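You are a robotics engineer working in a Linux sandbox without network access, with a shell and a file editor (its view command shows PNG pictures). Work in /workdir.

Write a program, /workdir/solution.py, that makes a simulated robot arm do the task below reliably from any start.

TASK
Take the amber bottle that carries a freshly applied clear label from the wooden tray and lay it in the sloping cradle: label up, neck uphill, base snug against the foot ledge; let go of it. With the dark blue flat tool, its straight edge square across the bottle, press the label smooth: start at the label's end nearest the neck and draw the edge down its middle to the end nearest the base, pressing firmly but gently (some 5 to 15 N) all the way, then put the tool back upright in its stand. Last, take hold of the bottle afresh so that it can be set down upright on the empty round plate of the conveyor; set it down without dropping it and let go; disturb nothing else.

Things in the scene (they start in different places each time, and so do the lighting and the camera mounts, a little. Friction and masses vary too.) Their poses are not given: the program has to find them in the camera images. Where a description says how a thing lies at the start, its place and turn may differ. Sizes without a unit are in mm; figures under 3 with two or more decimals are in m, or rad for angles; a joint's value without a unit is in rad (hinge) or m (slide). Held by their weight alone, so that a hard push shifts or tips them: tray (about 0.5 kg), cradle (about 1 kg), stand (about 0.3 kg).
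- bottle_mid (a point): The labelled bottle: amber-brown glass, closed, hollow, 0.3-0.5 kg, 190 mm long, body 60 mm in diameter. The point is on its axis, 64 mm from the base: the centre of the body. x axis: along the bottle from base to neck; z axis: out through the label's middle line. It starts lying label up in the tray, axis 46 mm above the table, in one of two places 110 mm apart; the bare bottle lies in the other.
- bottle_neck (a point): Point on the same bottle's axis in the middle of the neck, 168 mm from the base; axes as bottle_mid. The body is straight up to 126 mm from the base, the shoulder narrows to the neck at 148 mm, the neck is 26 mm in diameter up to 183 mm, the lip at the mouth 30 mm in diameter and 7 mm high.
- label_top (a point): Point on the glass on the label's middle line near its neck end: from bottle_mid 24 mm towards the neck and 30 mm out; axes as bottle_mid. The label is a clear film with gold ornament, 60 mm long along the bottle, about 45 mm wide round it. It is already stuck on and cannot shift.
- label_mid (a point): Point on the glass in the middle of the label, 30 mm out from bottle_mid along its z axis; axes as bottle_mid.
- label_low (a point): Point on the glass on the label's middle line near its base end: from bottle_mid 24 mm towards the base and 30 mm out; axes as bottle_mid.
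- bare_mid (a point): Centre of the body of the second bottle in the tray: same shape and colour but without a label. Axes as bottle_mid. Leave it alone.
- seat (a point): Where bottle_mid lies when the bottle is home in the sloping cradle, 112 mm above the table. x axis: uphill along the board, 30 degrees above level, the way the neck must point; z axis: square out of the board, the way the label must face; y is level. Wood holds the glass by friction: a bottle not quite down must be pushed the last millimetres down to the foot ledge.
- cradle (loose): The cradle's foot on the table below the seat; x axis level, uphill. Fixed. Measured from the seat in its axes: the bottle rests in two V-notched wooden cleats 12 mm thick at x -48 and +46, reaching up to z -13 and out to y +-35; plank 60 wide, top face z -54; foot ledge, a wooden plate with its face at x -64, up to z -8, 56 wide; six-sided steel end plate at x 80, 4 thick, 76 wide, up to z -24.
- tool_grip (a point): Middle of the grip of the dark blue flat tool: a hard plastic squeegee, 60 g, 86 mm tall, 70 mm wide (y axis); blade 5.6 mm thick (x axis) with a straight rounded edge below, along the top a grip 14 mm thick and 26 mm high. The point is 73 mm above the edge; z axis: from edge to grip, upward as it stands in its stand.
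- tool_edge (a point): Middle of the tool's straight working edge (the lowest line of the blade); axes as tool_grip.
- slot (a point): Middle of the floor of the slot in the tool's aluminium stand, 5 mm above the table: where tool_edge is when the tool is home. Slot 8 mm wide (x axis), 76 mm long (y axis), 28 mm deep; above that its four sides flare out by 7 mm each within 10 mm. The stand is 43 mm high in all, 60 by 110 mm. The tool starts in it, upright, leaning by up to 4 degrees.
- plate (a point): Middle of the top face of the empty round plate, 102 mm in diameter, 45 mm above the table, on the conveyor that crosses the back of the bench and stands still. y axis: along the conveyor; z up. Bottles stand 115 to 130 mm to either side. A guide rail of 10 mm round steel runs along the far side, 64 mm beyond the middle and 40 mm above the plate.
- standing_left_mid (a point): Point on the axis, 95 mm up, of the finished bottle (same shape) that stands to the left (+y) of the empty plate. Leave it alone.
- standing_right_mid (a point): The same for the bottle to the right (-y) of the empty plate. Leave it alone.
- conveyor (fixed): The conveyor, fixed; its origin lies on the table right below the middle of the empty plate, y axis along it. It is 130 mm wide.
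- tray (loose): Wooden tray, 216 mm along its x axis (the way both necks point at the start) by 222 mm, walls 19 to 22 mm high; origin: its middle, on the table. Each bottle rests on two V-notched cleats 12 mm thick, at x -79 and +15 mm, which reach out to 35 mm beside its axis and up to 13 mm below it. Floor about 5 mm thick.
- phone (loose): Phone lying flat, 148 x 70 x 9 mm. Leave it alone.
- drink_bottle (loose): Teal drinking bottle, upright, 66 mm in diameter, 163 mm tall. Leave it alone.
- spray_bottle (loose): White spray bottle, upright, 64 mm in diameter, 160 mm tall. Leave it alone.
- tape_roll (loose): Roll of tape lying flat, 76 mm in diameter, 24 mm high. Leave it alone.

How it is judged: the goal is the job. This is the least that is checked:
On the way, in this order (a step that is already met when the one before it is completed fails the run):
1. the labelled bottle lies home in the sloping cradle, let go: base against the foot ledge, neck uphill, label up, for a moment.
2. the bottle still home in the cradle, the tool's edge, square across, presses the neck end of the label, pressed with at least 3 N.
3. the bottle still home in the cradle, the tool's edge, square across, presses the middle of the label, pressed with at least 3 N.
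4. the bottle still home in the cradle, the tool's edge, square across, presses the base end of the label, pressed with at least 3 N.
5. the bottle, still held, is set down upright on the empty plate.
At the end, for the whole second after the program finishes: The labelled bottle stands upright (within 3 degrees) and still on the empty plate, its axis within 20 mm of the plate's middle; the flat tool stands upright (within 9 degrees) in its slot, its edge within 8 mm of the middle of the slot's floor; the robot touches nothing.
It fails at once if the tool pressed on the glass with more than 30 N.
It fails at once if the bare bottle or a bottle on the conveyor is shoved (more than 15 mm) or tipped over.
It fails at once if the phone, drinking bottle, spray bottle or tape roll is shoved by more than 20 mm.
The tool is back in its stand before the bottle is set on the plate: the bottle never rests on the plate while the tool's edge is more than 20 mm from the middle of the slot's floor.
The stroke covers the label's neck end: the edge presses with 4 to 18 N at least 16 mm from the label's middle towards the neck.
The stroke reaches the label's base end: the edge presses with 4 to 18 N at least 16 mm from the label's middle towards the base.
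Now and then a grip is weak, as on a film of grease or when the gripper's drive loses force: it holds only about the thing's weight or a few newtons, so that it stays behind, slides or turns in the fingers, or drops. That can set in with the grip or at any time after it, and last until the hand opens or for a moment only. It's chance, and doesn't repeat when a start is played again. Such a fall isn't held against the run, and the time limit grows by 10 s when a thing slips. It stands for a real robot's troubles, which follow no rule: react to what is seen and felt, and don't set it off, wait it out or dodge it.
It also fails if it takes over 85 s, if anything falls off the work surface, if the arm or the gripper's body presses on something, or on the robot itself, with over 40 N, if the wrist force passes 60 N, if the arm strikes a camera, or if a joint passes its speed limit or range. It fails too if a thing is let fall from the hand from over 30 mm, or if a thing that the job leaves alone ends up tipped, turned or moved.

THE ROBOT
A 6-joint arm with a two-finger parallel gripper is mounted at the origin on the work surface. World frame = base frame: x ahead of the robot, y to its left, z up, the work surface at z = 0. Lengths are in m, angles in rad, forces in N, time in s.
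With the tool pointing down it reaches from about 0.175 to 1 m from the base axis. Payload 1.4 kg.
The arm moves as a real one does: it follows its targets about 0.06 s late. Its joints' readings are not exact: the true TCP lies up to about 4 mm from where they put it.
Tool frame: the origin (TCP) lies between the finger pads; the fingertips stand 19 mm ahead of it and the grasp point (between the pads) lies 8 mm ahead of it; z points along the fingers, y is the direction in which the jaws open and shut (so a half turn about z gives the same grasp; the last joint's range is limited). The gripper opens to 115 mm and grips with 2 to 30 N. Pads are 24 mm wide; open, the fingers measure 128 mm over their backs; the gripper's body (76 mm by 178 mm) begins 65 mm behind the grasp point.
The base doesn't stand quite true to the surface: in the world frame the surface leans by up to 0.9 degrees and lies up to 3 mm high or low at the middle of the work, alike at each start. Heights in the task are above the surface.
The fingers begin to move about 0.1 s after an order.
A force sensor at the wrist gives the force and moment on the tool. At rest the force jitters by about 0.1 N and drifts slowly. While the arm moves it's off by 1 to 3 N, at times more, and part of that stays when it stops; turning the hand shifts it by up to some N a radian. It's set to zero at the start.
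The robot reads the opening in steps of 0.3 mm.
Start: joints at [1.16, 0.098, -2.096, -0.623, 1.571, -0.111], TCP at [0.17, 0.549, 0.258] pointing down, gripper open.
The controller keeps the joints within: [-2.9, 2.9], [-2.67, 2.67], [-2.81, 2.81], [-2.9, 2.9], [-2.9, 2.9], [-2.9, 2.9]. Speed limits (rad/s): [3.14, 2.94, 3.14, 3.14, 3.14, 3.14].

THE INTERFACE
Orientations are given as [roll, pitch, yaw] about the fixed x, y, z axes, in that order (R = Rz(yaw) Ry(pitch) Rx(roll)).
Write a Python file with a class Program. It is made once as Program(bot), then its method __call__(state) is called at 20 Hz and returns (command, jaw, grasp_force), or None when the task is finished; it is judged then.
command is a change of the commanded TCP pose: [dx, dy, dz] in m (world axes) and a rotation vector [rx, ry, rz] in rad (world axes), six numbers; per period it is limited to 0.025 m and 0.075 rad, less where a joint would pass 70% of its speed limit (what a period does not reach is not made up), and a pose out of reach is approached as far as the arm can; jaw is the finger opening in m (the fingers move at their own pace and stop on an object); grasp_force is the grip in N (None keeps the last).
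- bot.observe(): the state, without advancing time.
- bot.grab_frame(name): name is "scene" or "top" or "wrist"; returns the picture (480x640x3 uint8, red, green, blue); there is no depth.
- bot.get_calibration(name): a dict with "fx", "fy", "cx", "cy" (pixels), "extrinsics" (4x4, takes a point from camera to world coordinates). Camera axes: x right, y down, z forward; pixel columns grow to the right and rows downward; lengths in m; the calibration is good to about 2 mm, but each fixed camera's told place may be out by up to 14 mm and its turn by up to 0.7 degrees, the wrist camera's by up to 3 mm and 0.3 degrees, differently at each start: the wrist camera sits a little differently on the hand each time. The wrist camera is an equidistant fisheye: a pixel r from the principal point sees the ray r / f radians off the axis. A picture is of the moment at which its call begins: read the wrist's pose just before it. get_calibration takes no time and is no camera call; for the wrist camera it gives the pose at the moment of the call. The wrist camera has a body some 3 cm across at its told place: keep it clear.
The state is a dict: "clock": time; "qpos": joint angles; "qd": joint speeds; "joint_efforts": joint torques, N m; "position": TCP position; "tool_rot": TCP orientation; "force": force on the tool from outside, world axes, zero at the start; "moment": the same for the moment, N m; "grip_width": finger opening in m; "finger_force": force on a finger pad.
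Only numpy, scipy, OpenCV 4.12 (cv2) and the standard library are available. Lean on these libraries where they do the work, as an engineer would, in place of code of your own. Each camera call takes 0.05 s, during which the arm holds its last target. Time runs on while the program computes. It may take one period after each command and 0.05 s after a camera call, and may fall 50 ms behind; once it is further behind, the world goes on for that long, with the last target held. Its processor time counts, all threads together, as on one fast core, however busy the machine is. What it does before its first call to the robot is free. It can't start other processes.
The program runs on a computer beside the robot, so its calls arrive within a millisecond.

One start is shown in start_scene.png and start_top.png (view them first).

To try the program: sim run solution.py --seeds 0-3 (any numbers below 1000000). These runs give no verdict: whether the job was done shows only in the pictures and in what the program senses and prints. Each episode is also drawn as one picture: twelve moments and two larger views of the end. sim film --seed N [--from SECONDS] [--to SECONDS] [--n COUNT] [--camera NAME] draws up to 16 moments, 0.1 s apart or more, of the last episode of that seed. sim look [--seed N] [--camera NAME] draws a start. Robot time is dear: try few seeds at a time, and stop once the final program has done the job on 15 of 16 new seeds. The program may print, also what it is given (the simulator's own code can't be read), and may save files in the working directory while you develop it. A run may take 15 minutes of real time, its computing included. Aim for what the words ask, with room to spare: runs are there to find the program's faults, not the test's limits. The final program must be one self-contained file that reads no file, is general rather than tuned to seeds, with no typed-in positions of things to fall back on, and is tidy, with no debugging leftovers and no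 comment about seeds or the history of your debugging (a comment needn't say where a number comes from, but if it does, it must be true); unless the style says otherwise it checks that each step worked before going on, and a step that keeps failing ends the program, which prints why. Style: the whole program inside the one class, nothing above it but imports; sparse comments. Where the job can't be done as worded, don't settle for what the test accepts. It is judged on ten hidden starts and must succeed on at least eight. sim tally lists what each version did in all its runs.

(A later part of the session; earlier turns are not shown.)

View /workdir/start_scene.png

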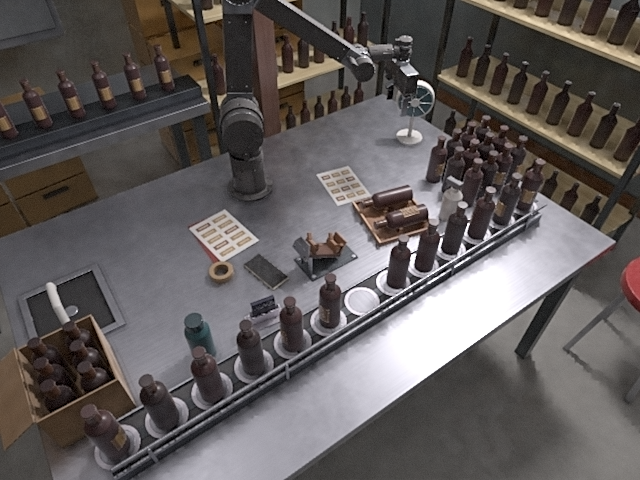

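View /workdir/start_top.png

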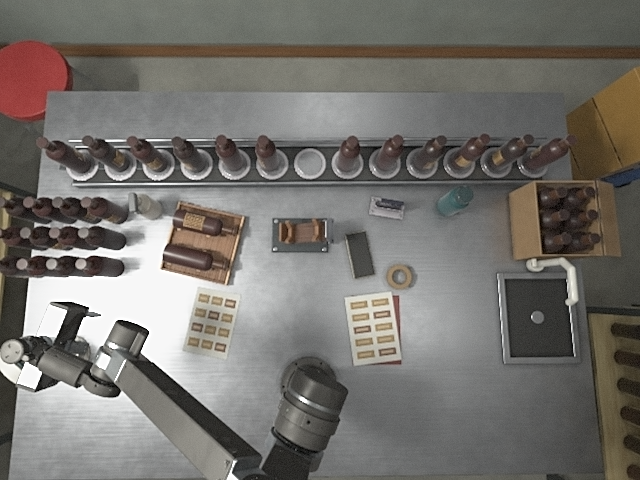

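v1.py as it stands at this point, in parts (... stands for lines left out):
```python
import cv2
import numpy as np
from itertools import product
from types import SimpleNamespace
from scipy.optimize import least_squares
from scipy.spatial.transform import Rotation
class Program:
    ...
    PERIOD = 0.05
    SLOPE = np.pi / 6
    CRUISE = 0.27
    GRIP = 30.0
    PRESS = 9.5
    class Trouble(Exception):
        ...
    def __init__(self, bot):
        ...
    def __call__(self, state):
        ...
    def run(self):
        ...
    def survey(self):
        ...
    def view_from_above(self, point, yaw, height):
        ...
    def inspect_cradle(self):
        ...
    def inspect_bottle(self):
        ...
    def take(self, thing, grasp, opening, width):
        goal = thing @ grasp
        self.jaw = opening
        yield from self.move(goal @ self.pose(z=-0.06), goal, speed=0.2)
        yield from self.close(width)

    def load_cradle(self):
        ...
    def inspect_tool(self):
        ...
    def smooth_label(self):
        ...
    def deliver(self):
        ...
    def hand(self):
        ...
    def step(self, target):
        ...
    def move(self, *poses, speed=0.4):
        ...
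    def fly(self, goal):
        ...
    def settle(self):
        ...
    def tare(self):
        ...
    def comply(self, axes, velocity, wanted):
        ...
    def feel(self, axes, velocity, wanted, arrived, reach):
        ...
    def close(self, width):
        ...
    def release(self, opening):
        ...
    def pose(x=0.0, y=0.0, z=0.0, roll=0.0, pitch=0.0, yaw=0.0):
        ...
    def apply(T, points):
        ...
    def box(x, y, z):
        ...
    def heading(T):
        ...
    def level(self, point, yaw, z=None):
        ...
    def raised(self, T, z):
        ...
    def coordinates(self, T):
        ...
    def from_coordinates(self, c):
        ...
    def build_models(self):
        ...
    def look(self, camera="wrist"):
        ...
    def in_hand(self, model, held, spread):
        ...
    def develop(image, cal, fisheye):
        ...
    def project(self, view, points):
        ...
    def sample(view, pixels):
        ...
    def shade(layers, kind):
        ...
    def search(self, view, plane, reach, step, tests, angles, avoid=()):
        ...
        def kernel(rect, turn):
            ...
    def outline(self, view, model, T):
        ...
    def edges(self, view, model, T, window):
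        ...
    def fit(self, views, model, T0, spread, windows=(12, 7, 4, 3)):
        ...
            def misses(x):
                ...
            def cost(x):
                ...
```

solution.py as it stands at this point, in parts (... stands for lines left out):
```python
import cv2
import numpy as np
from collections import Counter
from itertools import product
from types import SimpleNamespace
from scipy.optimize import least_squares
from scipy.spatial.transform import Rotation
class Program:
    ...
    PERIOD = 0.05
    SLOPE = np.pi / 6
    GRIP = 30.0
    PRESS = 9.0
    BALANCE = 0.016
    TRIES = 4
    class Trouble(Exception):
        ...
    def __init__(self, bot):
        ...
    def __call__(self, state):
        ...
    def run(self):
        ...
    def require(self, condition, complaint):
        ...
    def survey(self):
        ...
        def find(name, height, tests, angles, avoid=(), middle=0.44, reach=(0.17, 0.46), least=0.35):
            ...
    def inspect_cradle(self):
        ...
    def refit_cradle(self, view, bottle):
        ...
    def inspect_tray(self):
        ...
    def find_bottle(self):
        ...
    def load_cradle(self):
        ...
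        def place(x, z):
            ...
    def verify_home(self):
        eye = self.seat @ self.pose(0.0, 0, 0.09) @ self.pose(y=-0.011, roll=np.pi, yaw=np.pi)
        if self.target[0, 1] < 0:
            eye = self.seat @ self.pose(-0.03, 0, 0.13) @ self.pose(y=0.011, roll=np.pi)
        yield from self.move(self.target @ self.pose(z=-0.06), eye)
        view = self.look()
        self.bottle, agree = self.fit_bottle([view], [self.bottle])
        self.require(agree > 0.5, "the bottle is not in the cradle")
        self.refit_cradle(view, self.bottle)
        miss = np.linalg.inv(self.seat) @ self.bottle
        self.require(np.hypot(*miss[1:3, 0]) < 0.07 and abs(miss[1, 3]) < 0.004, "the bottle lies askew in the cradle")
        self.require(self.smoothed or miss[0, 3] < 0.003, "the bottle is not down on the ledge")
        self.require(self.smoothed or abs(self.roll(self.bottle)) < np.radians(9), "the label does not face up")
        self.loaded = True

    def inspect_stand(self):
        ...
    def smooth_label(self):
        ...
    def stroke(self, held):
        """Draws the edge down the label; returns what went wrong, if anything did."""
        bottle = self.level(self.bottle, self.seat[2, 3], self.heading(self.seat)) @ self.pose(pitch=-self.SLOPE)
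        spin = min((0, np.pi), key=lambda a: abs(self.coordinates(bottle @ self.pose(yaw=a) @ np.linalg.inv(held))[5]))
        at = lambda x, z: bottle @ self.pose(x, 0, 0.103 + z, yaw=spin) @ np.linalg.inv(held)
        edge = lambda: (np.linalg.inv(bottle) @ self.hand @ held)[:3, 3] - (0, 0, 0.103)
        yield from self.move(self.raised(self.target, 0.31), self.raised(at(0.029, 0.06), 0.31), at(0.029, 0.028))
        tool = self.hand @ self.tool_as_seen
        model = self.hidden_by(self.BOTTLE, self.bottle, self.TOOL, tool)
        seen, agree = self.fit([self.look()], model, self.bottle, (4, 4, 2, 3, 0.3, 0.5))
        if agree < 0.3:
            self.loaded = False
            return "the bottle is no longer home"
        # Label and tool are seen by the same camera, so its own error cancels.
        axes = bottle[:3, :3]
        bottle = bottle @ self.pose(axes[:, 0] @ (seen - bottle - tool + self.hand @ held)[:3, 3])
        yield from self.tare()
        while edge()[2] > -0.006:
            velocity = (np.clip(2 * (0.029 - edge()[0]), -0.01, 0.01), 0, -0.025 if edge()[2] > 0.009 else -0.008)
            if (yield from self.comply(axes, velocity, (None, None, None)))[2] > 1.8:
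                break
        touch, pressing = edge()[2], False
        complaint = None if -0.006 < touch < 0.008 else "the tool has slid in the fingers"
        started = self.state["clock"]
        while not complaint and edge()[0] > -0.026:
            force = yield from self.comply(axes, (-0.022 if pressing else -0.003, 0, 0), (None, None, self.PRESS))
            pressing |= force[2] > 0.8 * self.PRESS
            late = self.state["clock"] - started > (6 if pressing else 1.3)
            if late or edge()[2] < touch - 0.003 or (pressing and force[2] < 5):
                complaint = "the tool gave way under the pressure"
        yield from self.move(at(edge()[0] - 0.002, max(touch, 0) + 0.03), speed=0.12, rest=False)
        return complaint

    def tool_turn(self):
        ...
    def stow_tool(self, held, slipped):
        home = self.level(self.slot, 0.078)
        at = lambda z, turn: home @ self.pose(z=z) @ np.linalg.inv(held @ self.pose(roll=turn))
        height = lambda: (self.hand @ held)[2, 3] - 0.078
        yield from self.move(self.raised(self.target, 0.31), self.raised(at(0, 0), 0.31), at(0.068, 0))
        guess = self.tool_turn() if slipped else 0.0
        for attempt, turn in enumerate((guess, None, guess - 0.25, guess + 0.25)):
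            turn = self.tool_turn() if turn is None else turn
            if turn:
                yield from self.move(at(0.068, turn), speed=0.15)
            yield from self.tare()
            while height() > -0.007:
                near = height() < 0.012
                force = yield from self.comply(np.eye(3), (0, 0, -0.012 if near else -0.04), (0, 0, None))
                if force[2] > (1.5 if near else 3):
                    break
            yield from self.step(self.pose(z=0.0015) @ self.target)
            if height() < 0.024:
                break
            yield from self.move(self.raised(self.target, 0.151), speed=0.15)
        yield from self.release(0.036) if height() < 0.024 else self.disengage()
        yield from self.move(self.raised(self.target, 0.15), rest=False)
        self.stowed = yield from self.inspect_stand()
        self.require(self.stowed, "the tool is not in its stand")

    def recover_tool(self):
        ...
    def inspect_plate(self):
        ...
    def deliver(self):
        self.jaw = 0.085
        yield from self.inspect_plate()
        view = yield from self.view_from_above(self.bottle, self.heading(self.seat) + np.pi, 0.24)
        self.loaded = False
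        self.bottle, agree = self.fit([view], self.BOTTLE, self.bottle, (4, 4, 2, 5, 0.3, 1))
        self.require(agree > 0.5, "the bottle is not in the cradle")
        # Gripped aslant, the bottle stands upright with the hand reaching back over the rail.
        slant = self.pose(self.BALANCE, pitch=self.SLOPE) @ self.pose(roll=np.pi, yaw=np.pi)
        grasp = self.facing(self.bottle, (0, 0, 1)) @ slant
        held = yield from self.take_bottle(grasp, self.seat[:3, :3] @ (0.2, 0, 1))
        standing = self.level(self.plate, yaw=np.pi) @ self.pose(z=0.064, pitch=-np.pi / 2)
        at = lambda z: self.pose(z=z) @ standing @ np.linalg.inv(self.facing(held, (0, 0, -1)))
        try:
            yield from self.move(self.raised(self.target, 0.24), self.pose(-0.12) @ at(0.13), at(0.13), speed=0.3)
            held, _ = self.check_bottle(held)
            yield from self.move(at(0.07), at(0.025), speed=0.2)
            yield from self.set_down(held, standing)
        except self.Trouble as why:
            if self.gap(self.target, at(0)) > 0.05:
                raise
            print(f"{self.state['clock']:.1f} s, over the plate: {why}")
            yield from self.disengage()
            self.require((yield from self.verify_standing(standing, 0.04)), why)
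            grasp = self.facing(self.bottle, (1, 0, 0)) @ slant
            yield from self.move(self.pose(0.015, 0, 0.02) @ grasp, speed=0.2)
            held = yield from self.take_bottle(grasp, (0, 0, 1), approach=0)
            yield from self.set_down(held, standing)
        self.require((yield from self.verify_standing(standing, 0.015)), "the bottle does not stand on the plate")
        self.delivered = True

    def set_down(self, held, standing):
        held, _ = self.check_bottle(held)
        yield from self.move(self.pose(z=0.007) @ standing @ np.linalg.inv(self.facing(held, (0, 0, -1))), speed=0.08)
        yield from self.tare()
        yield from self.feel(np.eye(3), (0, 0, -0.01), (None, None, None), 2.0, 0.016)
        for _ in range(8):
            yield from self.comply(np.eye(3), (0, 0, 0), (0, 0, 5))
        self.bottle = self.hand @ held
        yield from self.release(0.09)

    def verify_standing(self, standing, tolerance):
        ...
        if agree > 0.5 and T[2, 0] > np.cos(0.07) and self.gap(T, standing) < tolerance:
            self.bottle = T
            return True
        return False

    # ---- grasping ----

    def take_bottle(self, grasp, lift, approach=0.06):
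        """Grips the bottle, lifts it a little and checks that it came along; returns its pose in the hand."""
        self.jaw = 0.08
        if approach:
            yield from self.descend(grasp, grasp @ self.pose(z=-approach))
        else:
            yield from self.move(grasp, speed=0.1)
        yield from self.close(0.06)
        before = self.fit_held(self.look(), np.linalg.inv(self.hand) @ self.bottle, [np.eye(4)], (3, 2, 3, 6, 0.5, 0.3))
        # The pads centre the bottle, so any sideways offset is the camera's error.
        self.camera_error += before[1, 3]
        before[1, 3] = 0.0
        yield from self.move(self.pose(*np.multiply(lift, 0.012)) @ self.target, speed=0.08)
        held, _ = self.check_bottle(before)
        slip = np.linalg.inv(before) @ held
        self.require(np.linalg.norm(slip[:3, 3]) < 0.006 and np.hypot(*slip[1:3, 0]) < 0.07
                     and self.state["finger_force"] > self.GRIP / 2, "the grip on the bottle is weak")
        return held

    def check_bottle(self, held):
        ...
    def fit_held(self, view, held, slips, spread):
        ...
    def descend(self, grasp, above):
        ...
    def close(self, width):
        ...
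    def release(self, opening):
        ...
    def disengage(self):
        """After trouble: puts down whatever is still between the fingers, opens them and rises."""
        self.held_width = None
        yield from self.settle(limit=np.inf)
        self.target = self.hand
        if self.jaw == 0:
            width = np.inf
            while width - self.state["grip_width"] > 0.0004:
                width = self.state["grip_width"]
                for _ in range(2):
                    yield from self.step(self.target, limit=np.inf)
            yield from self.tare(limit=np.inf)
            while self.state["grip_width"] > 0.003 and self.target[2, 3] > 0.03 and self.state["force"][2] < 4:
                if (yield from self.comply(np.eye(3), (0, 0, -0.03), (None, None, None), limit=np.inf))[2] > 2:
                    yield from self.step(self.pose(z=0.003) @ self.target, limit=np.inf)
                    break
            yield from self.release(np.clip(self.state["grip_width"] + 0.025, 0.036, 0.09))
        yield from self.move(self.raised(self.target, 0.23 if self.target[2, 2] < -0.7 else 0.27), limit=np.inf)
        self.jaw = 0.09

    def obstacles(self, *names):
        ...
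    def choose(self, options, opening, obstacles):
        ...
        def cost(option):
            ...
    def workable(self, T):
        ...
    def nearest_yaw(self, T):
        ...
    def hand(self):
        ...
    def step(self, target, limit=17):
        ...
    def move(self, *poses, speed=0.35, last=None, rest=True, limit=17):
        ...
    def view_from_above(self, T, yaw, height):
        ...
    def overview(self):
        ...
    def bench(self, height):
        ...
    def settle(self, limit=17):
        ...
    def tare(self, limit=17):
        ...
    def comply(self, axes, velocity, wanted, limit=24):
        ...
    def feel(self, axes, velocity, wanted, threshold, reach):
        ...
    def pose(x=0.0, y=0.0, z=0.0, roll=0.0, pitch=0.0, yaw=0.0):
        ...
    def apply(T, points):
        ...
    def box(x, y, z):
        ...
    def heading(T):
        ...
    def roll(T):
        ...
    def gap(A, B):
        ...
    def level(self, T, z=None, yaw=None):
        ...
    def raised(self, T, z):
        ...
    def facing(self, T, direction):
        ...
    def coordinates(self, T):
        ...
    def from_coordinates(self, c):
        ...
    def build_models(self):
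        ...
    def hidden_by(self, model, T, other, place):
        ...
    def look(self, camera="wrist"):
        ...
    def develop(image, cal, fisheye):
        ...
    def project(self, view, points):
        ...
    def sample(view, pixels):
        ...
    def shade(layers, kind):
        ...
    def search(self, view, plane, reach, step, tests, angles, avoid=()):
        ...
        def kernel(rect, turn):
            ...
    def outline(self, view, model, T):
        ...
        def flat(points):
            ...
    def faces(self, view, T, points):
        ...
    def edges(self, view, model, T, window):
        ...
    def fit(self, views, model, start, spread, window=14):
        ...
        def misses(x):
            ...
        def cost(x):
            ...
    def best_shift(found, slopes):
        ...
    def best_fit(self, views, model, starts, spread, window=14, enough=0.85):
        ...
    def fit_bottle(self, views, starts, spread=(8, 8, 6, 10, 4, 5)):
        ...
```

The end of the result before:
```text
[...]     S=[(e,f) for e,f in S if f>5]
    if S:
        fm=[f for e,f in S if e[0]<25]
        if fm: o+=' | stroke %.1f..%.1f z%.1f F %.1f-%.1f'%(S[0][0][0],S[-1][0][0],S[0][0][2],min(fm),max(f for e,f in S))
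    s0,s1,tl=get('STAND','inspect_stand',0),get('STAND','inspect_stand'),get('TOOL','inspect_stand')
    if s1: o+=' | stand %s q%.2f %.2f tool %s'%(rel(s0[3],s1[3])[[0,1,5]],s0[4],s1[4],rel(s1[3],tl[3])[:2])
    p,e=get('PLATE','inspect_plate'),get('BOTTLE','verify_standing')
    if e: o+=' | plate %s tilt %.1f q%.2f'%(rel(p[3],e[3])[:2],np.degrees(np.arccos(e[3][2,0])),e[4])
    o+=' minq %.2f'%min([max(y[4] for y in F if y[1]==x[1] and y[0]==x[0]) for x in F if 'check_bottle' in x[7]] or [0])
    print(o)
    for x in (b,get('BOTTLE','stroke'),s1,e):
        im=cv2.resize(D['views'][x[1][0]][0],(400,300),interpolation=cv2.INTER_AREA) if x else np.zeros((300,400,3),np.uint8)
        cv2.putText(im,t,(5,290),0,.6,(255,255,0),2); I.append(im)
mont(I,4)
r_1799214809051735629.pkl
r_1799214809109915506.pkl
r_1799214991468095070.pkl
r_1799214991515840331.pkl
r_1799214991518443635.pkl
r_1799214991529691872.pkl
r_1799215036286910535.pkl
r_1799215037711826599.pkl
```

```bash
cd /workdir && cat show.py | head -60; python3 show.py 3635 | tail -22 | cut -c1-170
```

```text
import sys,glob,pickle,importlib.util,cv2,numpy as np
from mont import mont
from solution import Program
from scipy.spatial.transform import Rotation
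np.set_printoptions(suppress=True,linewidth=200,precision=1)
P=Program.__new__(Program);P.build_models()
def load(t): return pickle.load(open(sorted(glob.glob('data/r_*%s.pkl'%t))[-1],'rb'))
def desc(T): return np.r_[T[:3,3]*1000,Rotation.from_matrix(T[:3,:3]).as_euler('xyz',degrees=True)].round(1)
def draw(im,v,model,T,k=1):
    e=P.edges(v,model,T,3)
    if e is None: return
    px=P.project(v,P.apply(T,e.points))*k+(k-1)/2
    for p,w,o in zip(px,e.weight,e.offset): cv2.circle(im,tuple(np.int32(p.round())),1,(0,255,0) if w>.4 and abs(o)<2.5 else (255,0,0),-1)
def pics(D,sel=None,cols=4,k=1):
    I=[]
    for n,(im,cal,fe,st) in enumerate(D['views']):
        if sel and n not in sel: continue
        v=P.develop(im,cal,fe); im=cv2.resize(im,None,fx=k,fy=k,interpolation=cv2.INTER_CUBIC)
        for f in D['fits']:
            if n in f[1]: draw(im,v,f[6],f[3],k)
        cv2.putText(im,'%d %.1fs'%(n,st['clock']),(5,470*k),0,.7,(255,255,0),2); I.append(im)
    mont(I,cols)
def trace(D,t0,t1,every=1):
    for l in D['log'][::every]:
        if t0<=l['clock']<=t1: print('%.2f'%l['clock'],l['position']*1000,(l['target'][:3,3]-l['position'])*1000,'F',l['force']-l['zero'],'M',l['moment']*100,'w %.1f ff %.1f'%(l['grip_width']*1000,l['finger_force']),' '.join(l['stack'][-4:-1]))
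if __name__=='__main__':
    D=load(sys.argv[1] if len(sys.argv)>1 else '')
    if len(sys.argv)>2 and sys.argv[2]=='t': trace(D,float(sys.argv[3]),float(sys.argv[4]),int(sys.argv[5]) if len(sys.argv)>5 else 1)
    elif len(sys.argv)>2: pics(D,eval(sys.argv[2]),int(sys.argv[3]),int(sys.argv[4]))
    else: print('\n'.join(D['out'])); pics(D)
9.6 refit_cradle CRADLE 5 [428.6, 1.9, 112.3, 0.0, 0.0, -73.4] d [0.7, -2.5, 0.7, -0.0, -0.0, 0.3] q 0.94
14.4 best_fit GLASS 6 [428.5, 2.2, 112.3, 0.5, -30.9, -73.2] d [-1.6, -0.0, 1.0, -0.1, -1.0, 0.3] q 0.72
14.4 fit_bottle BOTTLE 6 [428.9, -0.2, 110.7, 2.8, -30.0, -73.9] d [1.2, -0.6, -2.6, -2.1, 0.9, -0.7] q 0.82
14.4 refit_cradle CRADLE 6 [428.9, 3.2, 111.9, 0.0, 0.0, -73.3] d [-1.2, 0.6, -0.3, 0.0, 0.0, 0.1] q 0.98
17.6 search 7 0.91 [410.1, -206.4, 85.0, 0.0, 0.0, 44.0]
17.6 best_fit STAND 7 [407.5, -207.1, 4.2, 0.0, 0.0, 45.6] d [-2.4, 1.3, -0.8, 0.0, 0.0, 1.6] q 0.78
17.6 inspect_stand TOOL 7 [409.7, -204.7, 77.9, -0.0, 0.0, 45.6] d [0.9, 1.5, -0.1, -0.0, 0.0, 0.0] q 0.59
17.6 choose [407.4, -207.0, 83.0, 180.0, 24.0, -44.4]
19.7 smooth_label TOOL 8 [408.2, -212.2, 78.0, -0.0, -0.0, 45.6] d [-3.2, -3.9, -0.0, -0.0, -0.0, -0.0] q 0.58
22.3 stroke BOTTLE 9 [426.2, 1.3, 109.9, 3.9, -30.0, -73.8] d [-2.2, -2.1, 0.4, 1.1, -0.0, 0.0] q 0.81
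34.4 search 10 0.94 [404.7, -207.2, 85.0, 0.0, 0.0, 45.6]
34.4 best_fit STAND 10 [405.3, -204.8, 3.6, 0.0, -0.0, 45.6] d [0.1, 3.2, -0.7, 0.0, -0.0, 0.0] q 0.5
34.4 best_fit STAND 10 [404.6, -204.2, 4.3, -0.0, -0.0, 45.5] d [2.0, 2.1, -0.7, -0.0, -0.0, -0.1] q 0.72
34.4 best_fit STAND 10 [404.5, -204.3, 4.9, 0.0, 0.0, 44.0] d [1.7, 2.4, -0.1, 0.0, 0.0, 4.2] q 0.78
34.4 best_fit STAND 10 [404.4, -204.3, 4.4, 0.0, -0.0, 46.6] d [2.0, 2.0, -0.6, 0.0, -0.0, -4.8] q 0.72
34.4 inspect_stand TOOL 10 [411.4, -202.6, 77.9, 0.0, 0.0, 45.5] d [7.9, -1.6, -0.1, 0.0, 0.0, -0.0] q 0.92
36.8 search 11 0.99 [679.0, -47.0, 45.0, 0.0, 0.0, 0.0]
36.8 inspect_plate PLATE 11 [689.4, -43.6, 45.2, 0.0, -0.0, 0.0] d [10.4, 3.4, 0.2, 0.0, -0.0, 0.0] q 0.96
38.1 deliver BOTTLE 12 [428.5, 1.7, 110.8, 2.3, -30.0, -73.9] d [-1.6, 0.2, 1.0, -0.5, 0.0, -0.1] q 0.87
40.0 best_fit BOTTLE 13 [429.3, 1.3, 109.0, 3.0, -29.9, -74.0] d [-0.4, 0.7, -1.9, 2.9, 0.1, -0.0] q 0.74
49.7 best_fit GLASS 17 [689.3, -42.8, 107.5, -75.3, -89.4, -107.7] d [-1.4, -0.7, -0.1, -0.2, 0.1, 0.6] q 0.87
49.7 fit_bottle BOTTLE 17 [689.8, -42.9, 106.5, -47.8, -89.4, -130.6] d [-1.0, 0.1, 0.5, 0.5, 0.2, -0.1] q 0.88
```

```bash
cd /workdir && python3 show.py 3635 "[10,11,15,17]" 2 1
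```

View /workdir/m.png

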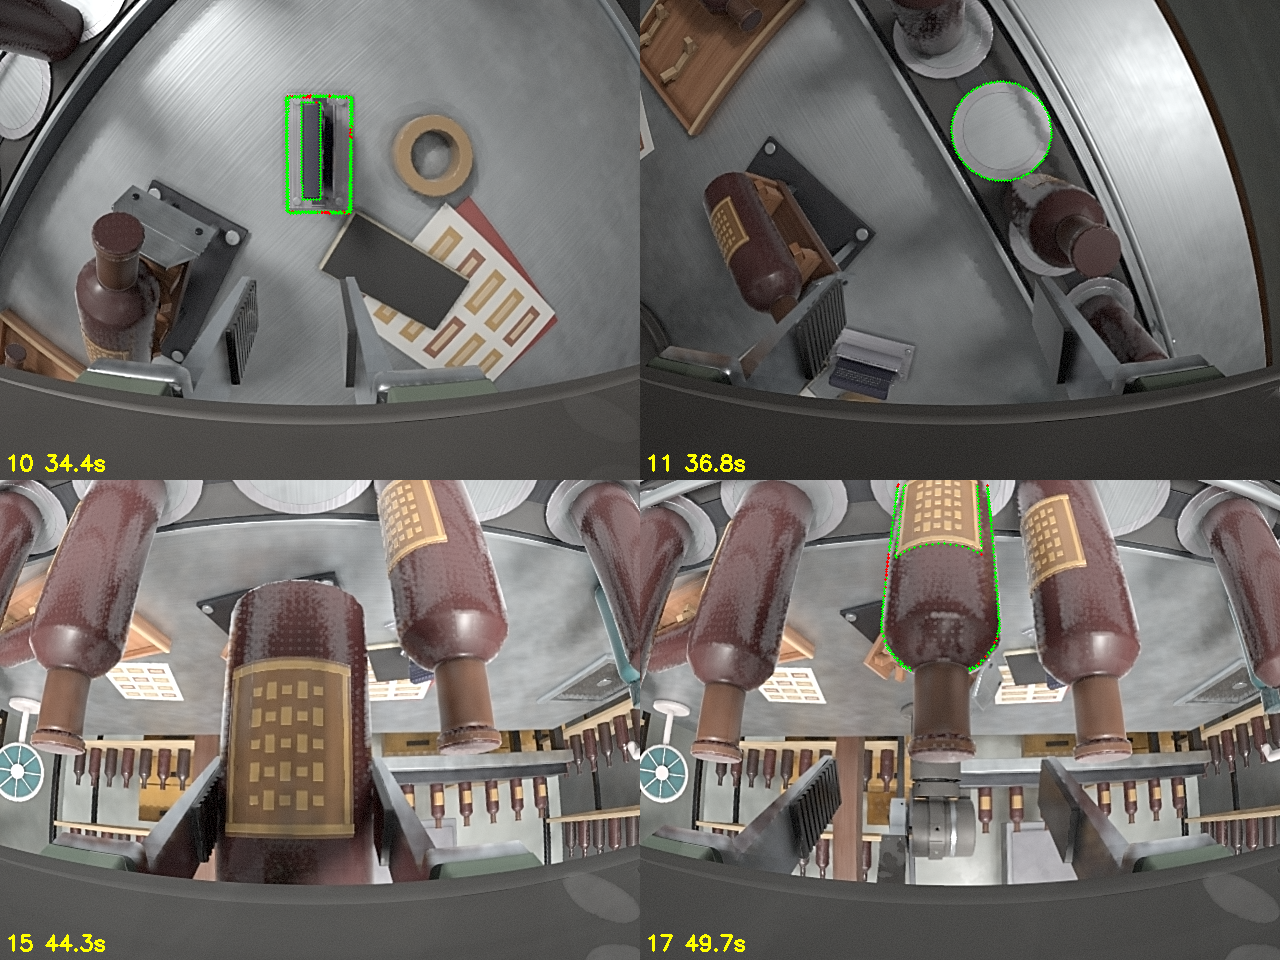

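```bash
cd /workdir && python3 show.py 3635 t 18.4 20.6 2 | cut -c1-200; python3 show.py 3635 t 29 33 2 | cut -c1-200; python3 - <<E
from show import *
D=load('3635'); l=max(D['log'],key=lambda l:np.linalg.norm(l['force'])); print(l['clock'],l['force'],l['stack'])
E
```

```text
18.48 [ 408.7 -207.6  168.5] [ -1.2   0.6 -24.2] F [-0.3 -0.3  5.1] M [-18.8 -14.4   0.5] w 36.1 ff 0.0 smooth_label:229 descend:419 move:538
18.57 [ 409.3 -208.5  146.5] [ -1.9   1.4 -22.2] F [ 0.8 -0.9  4.2] M [-18.9 -14.6  -0.8] w 36.1 ff 0.0 smooth_label:229 descend:419 move:538
18.68 [ 407.9 -207.4  125.5] [ -0.4   0.3 -17.1] F [-0.5 -0.3  4.6] M [-18.5 -13.6   0.2] w 36.1 ff 0.0 smooth_label:229 descend:419 move:538
18.77 [ 407.  -206.7  108.6] [  0.4  -0.3 -10.9] F [-0.9 -0.   4. ] M [-18.1 -14.4   0.6] w 36.1 ff 0.0 smooth_label:229 descend:419 move:538
18.88 [ 407.1 -206.8   97.3] [ 0.3 -0.2 -6.8] F [-0.6 -0.6  4.5] M [-18.6 -13.6   0.8] w 36.1 ff 0.0 smooth_label:229 descend:419 move:538
18.98 [ 407.6 -207.2   90.8] [-0.2  0.1 -5. ] F [-1.  -0.2  4.8] M [-18.6 -14.7   0.1] w 36.1 ff 0.0 smooth_label:229 descend:419 move:538
19.07 [ 407.9 -207.3   86.8] [-0.4  0.3 -3.3] F [-0.4 -0.   4.6] M [-17.5 -13.5   0.6] w 36.1 ff 0.0 smooth_label:229 descend:419 move:538
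19.18 [ 407.7 -207.2   84.4] [-0.3  0.2 -1.4] F [-0.5 -0.1  4.8] M [-17.8 -14.1   0.2] w 36.1 ff 0.0 smooth_label:229 descend:419 move:538
19.27 [ 407.7 -207.2   83.9] [-0.3  0.2 -0.9] F [-0.7 -0.2  4.9] M [-17.1 -14.    0.4] w 36.1 ff 0.0 run:63 smooth_label:230 close:425
19.38 [ 407.7 -207.2   83.9] [-0.3  0.2 -0.9] F [-0.7 -0.2  4.9] M [-16.8 -13.6   0.3] w 36.1 ff 0.0 run:63 smooth_label:230 close:425
19.48 [ 407.7 -207.2   83.9] [-0.3  0.2 -0.9] F [-0.7 -0.1  4.9] M [-17.2 -13.5   0. ] w 26.0 ff 0.0 run:63 smooth_label:230 close:425
19.57 [ 407.6 -207.2   83.8] [-0.2  0.1 -0.8] F [-0.9 -0.3  5.2] M [-18.2 -10.9   1.6] w 13.9 ff 29.9 run:63 smooth_label:230 close:425
19.68 [ 407.6 -207.2   83.8] [-0.2  0.1 -0.3] F [-0.8 -0.2  5.4] M [-16.7  -8.9   0.6] w 13.9 ff 29.9 smooth_label:236 stroke:247 move:538
19.82 [ 407.6 -207.1   83.9] [-0.1  0.1  4.9] F [-0.4 -0.3  4.2] M [-22.4 -18.1   0.2] w 13.9 ff 29.9 smooth_label:236 stroke:247 move:538
19.93 [ 405.8 -205.8   86.4] [ 1.6 -1.2 14.7] F [-0.5  0.1  3. ] M [-22.2 -19.1   0.8] w 13.9 ff 29.9 smooth_label:236 stroke:247 move:538
20.02 [ 405.3 -205.4   97.5] [ 2.2 -1.6 22.8] F [-0.4 -0.4  3.5] M [-23.4 -19.6   0.6] w 13.9 ff 29.9 smooth_label:236 stroke:247 move:538
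20.12 [ 405.6 -205.6  116.9] [ 1.8 -1.4 29.7] F [-0.3 -0.9  3.6] M [-23.9 -18.4   0.6] w 13.9 ff 29.9 smooth_label:236 stroke:247 move:538
20.23 [ 405.6 -205.7  143. ] [ 1.8 -1.4 36.2] F [-0.2  0.2  3.7] M [-22.5 -18.2   0.5] w 13.9 ff 29.9 smooth_label:236 stroke:247 move:538
20.32 [ 405.7 -205.7  175.8] [ 1.7 -1.3 38.5] F [-0.1 -0.7  3.6] M [-21.1 -16.9   0.6] w 13.9 ff 29.9 smooth_label:236 stroke:247 move:538
20.43 [ 406.4 -206.2  212.4] [ 1.1  0.9 34.4] F [-0.5 -0.4  3.5] M [-20.  -16.9   0.5] w 13.9 ff 29.9 smooth_label:236 stroke:247 move:538
20.52 [ 407.4 -205.7  247.2] [ 0.1  6.9 25.8] F [-0.7 -0.4  3.5] M [-22.2 -14.2   1.6] w 13.9 ff 29.9 smooth_label:236 stroke:247 move:538
29.07 [ 408.1 -193.6  286.2] [ -0.7  -9.1 -27.8] F [-0.3 -0.3  0.3] M [-21.  -14.5   1.3] w 13.9 ff 29.9 smooth_label:238 stow_tool:285 move:538
29.18 [ 409.  -204.1  263.7] [ -1.5  -2.6 -34.7] F [-0.8  0.3  0.2] M [-22.1 -14.6   1.2] w 13.9 ff 29.9 smooth_label:238 stow_tool:285 move:538
29.27 [ 409.2 -208.5  234.6] [ -1.7   1.3 -34.5] F [ 0.6 -0.   0.6] M [-22.7 -17.3   1.5] w 13.9 ff 29.9 smooth_label:238 stow_tool:285 move:538
29.38 [ 407.7 -207.6  203.4] [ -0.2   0.5 -25.6] F [ 0.4  0.4 -1.5] M [-22.6 -18.4  -0.3] w 13.9 ff 29.9 smooth_label:238 stow_tool:285 move:538
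29.48 [ 406.3 -206.6  178.5] [  1.2  -0.5 -16.2] F [ 0.1 -0.1 -1. ] M [-21.9 -17.3   0.4] w 13.9 ff 29.9 smooth_label:238 stow_tool:285 move:538
29.57 [ 406.5 -206.7  162.5] [ 1.  -0.4 -8.5] F [-0.5  0.2 -0.6] M [-21.7 -19.    0.5] w 13.9 ff 29.9 smooth_label:238 stow_tool:285 move:538
29.68 [ 406.9 -206.9  153.9] [ 0.7 -0.2 -2. ] F [-0.5  0.2 -1. ] M [-22.1 -17.8   0.6] w 13.9 ff 29.9 smooth_label:238 stow_tool:285 move:538
29.77 [ 407.3 -207.2  152.1] [ 0.2  0.1 -0.2] F [-0.5  0.2 -0.2] M [-20.9 -16.2   0.8] w 13.9 ff 29.9 stow_tool:285 move:540 settle:565
29.88 [ 407.7 -207.3  152.8] [-0.2  0.2 -1. ] F [-0.5  0.3 -0.1] M [-20.4 -15.6  -0.3] w 13.9 ff 29.9 smooth_label:238 stow_tool:291 tare:572
29.98 [ 407.9 -207.4  153.3] [-0.4  0.2 -3.5] F [-0.1 -0.1  0.1] M [-19.1 -16.6   0.1] w 13.9 ff 29.9 smooth_label:238 stow_tool:294 comply:580
30.07 [ 408.6 -207.9  153. ] [-1.2  0.7 -7.2] F [-0.1  0.   0.3] M [-20.1 -15.8   0.7] w 13.9 ff 29.9 smooth_label:238 stow_tool:294 comply:580
30.18 [ 408.6 -207.8  148.8] [-1.1  0.6 -6.9] F [ 0.  -0.2 -0. ] M [-21.2 -16.2  -0.1] w 13.9 ff 29.9 smooth_label:238 stow_tool:294 comply:580
30.27 [ 407.6 -207.1  143. ] [-0.1 -0.1 -5.1] F [-0.   0.3  0.1] M [-20.9 -15.6   0.3] w 13.9 ff 29.9 smooth_label:238 stow_tool:294 comply:580
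30.38 [ 407.4 -206.9  138.2] [ 0.1 -0.2 -4.4] F [-0.1 -0.2 -0.1] M [-21.2 -15.7   0.5] w 13.9 ff 29.9 smooth_label:238 stow_tool:294 comply:580
30.48 [ 407.5 -207.   134.3] [-0.  -0.1 -4.5] F [-0.1  0.  -0.4] M [-20.2 -16.6   0.5] w 13.9 ff 29.9 smooth_label:238 stow_tool:294 comply:580
30.57 [ 407.7 -207.1  130.5] [-0.2 -0.1 -4.6] F [-0.2 -0.1 -0.2] M [-20.9 -15.8  -0.4] w 13.9 ff 29.9 smooth_label:238 stow_tool:294 comply:580
30.68 [ 407.6 -207.1  126.5] [-0.1 -0.1 -4.6] F [0.1 0.1 0.1] M [-20.8 -16.7  -0.2] w 13.9 ff 29.9 smooth_label:238 stow_tool:294 comply:580
30.77 [ 407.6 -207.   122.5] [-0.1 -0.1 -4.6] F [ 0.1  0.1 -0.1] M [-21.1 -16.   -0. ] w 13.9 ff 29.9 smooth_label:238 stow_tool:294 comply:580
30.88 [ 407.6 -207.   118.4] [-0.1 -0.1 -4.6] F [-0.1 -0.2  0.1] M [-21.1 -15.4  -0. ] w 13.9 ff 29.9 smooth_label:238 stow_tool:294 comply:580
30.98 [ 407.6 -207.   114.4] [-0.1 -0.2 -4.6] F [-0.  -0.2  0.1] M [-19.7 -16.7  -0.4] w 13.9 ff 29.9 smooth_label:238 stow_tool:294 comply:580
31.07 [ 407.6 -207.   110.4] [-0.1 -0.2 -4.6] F [ 0.   0.2 -0.3] M [-19.9 -16.6   0.5] w 13.9 ff 29.9 smooth_label:238 stow_tool:294 comply:580
31.18 [ 407.6 -207.   106.4] [-0.1 -0.2 -4.6] F [-0.1 -0.2  0. ] M [-20.6 -15.8   0.3] w 13.9 ff 29.9 smooth_label:238 stow_tool:294 comply:580
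31.27 [ 407.6 -207.   102.4] [-0.1 -0.2 -4.6] F [ 0.2 -0.2 -0.1] M [-20.5 -17.4  -0.1] w 13.9 ff 29.9 smooth_label:238 stow_tool:294 comply:580
31.38 [ 407.6 -207.    98.4] [-0.1 -0.2 -4.6] F [-0.4 -0.1  0.2] M [-20.4 -15.8   0.5] w 13.9 ff 29.9 smooth_label:238 stow_tool:294 comply:580
31.48 [ 407.6 -207.    94.4] [-0.2 -0.2 -3.2] F [-0.2 -0.3  0.4] M [-21.  -16.2  -0.5] w 13.9 ff 29.9 smooth_label:238 stow_tool:294 comply:580
31.57 [ 407.2 -206.8   91. ] [ 0.2 -0.5 -1. ] F [-0.5  0.  -0.1] M [-20.7 -17.5   0.4] w 13.9 ff 29.9 smooth_label:238 stow_tool:294 comply:580
31.68 [ 407.3 -206.8   90.1] [ 0.  -0.5 -1.2] F [-0.3 -0.3  0. ] M [-21.1 -15.6   0.2] w 13.9 ff 29.9 smooth_label:238 stow_tool:294 comply:580
31.77 [ 407.7 -207.1   89.7] [-0.4 -0.1 -2.1] F [-0.3 -0.   0.2] M [-19.7 -16.    0.4] w 13.9 ff 29.9 smooth_label:238 stow_tool:294 comply:580
31.88 [ 407.8 -207.2   88.6] [-0.4 -0.2 -2.2] F [-0.2 -0.1  0.2] M [-20.5 -15.6   0.2] w 13.9 ff 29.9 smooth_label:238 stow_tool:294 comply:580
31.98 [ 407.6 -207.1   87.2] [-0.3 -0.3 -1.9] F [-0.2 -0.1 -0. ] M [-21.3 -15.3   1. ] w 13.9 ff 29.9 smooth_label:238 stow_tool:294 comply:580
32.08 [ 407.5 -207.    85.8] [-0.2 -0.3 -1.7] F [-0.2 -0.3  0.1] M [-20.8 -15.2  -0. ] w 13.9 ff 29.9 smooth_label:238 stow_tool:294 comply:580
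32.17 [ 407.4 -207.1   84.6] [-0.1 -0.3 -1.7] F [-0.1 -0.2  0.1] M [-20.8 -16.1   0.5] w 13.9 ff 29.9 smooth_label:238 stow_tool:294 comply:580
32.27 [ 407.7 -207.5   83.7] [-0.5  0.1  0. ] F [-2.3  1.2 15.7] M [ 94.5 114.1   2.8] w 13.9 ff 29.9 run:63 smooth_label:238 stow_tool:297
32.38 [ 408.  -207.7   83.8] [-0.7  0.3 -0.1] F [ 0.2 -0.4  2.4] M [-8.9 -8.5 -1.5] w 13.9 ff 29.9 smooth_label:238 stow_tool:301 release:433
32.48 [ 407.5 -207.4   83.8] [-0.2 -0.  -0.1] F [-0.  -0.3  0.5] M [-18.5 -12.8  -0.3] w 17.3 ff 0.0 smooth_label:238 stow_tool:301 release:433
32.58 [ 407.4 -207.2   83.7] [-0.1 -0.2  0. ] F [-0.1 -0.2  0.6] M [-17.9 -12.2  -0. ] w 30.9 ff 0.0 smooth_label:238 stow_tool:301 release:433
32.67 [ 407.2 -207.2   83.7] [ 0.1 -0.2  2.9] F [ 0.1 -0.1  0.4] M [-18.8 -13.6  -0.1] w 35.4 ff 0.0 smooth_label:238 stow_tool:302 move:538
32.77 [ 406.3 -206.6   85.4] [ 1.  -0.8 12.4] F [-0.1 -0.  -0.1] M [-19.3 -15.6  -1.3] w 36.1 ff 0.0 smooth_label:238 stow_tool:302 move:538
32.88 [ 405.  -205.6   94.2] [ 2.3 -1.7 22.7] F [-0.2  0.3 -1. ] M [-19.1 -14.2  -0.1] w 36.1 ff 0.0 smooth_label:238 stow_tool:302 move:538
32.98 [ 405.3 -205.9  113.2] [ 2.  -1.5 22.8] F [-0.4  0.1  0.2] M [-18.9 -15.   -0.1] w 36.1 ff 0.0 smooth_label:238 stow_tool:302 move:538
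32.275 [-3.1  1.3 15.2] ['run:63', 'smooth_label:238', 'stow_tool:297', 'step:521']
```

```bash
cd /workdir && cp solution.py v4.py && python3 - <<'E'
import re
s=open('solution.py').read()
def rep(a,b):
    global s
    assert s.count(a)==1,(a,s.count(a)); s=s.replace(a,b)
rep("yield from self.release(0.09)\n","yield from self.release(0.069)\n")
rep("miss[0, 3] < 0.003","miss[0, 3] < 0.004")
rep("""        self.jaw = 0.08
        if approach:
            yield from self.descend(grasp, grasp @ self.pose(z=-approach))
        else:
            yield from self.move(grasp, speed=0.1)
""","""        self.jaw = opening
        yield from self.descend(grasp, grasp @ self.pose(z=-0.06))
""")
rep("def take_bottle(self, grasp, lift, approach=0.06):","def take_bottle(self, grasp, lift, opening=0.08):")
rep("""            yield from self.move(self.pose(0.015, 0, 0.02) @ grasp, speed=0.2)
            held = yield from self.take_bottle(grasp, (0, 0, 1), approach=0)
""","""            held = yield from self.take_bottle(grasp, (0, 0, 1), opening=0.072)
""")
rep("""np.clip(self.state["grip_width"] + 0.025, 0.036, 0.09)""","""np.clip(self.state["grip_width"] + 0.011, 0.036, 0.115)""")
rep("""        yield from self.move(self.raised(self.target, 0.31), self.raised(at(0.029, 0.06), 0.31), at(0.029, 0.028))
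""","""        yield from self.move(self.raised(self.target, 0.11), speed=0.07, rest=False)
        yield from self.move(self.raised(self.target, 0.31), self.raised(at(0.029, 0.06), 0.31), at(0.029, 0.028))
""")
rep("-0.012 if near else -0.04","-0.009 if near else -0.04")
open('solution.py','w').write(s)
E
python3 - <<'E'
import glob,pickle,numpy as np
for f in sorted(glob.glob('/workdir/data/r_*.pkl')):
    D=pickle.load(open(f,'rb'))
    L=D['log']
    if 'jaw' not in L[0]: continue
    low=[round(l['clock'],1) for l in L if l['jaw']==0 and l['finger_force']<25 and not any('close' in x for x in l['stack'])]
    print(f[-8:-4],round(L[-1]['clock'],1),low[:3],len(low))
E
sim tally
```

```text
4963 41.3 [] 0
9093 32.4 [26.4, 26.5, 26.5] 26
2663 49.9 [] 0
2555 56.5 [30.1, 30.1, 30.1] 90
9169 51.3 [] 0
3089 48.1 [] 0
5737 47.7 [] 0
4336 47.9 [] 0
8422 48.1 [] 0
8613 47.8 [] 0
5629 48.3 [] 0
5506 48.0 [] 0
5070 48.6 [] 0
0331 49.0 [] 0
3635 49.7 [] 0
1872 48.6 [] 0
0535 46.8 [] 0
6599 47.5 [] 0
version 1, probe0.py: 2 runs, on seeds 0-1; peak wrist force 0 N, highest fall 0 mm, largest shift of a thing to be left alone 0 mm
version 2, probe1.py: 3 runs, on seeds 0-2; peak wrist force 1 N, highest fall 0 mm, largest shift of a thing to be left alone 0 mm
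version 3, dev.py: 1 runs, on seeds 0; peak wrist force 10 N, highest fall 0 mm, largest shift of a thing to be left alone 2 mm
version 4, dev.py: 4 runs, on seeds 1-4; peak wrist force 15 N, highest fall 0 mm, largest shift of a thing to be left alone 6 mm
version 5, dev.py: 4 runs, on seeds 1-2,4,8; peak wrist force 10 N, highest fall 0 mm, largest shift of a thing to be left alone 2 mm
version 6, dev.py: 4 runs, on seeds 13,27-28,32; peak wrist force 62 N, highest fall 0 mm, largest shift of a thing to be left alone 4 mm
version 7, dev.py: 6 runs, on seeds 14-15,21,27,31,39; peak wrist force 14 N, highest fall 0 mm, largest shift of a thing to be left alone 4 mm
The program as it stands hasn't run.
```

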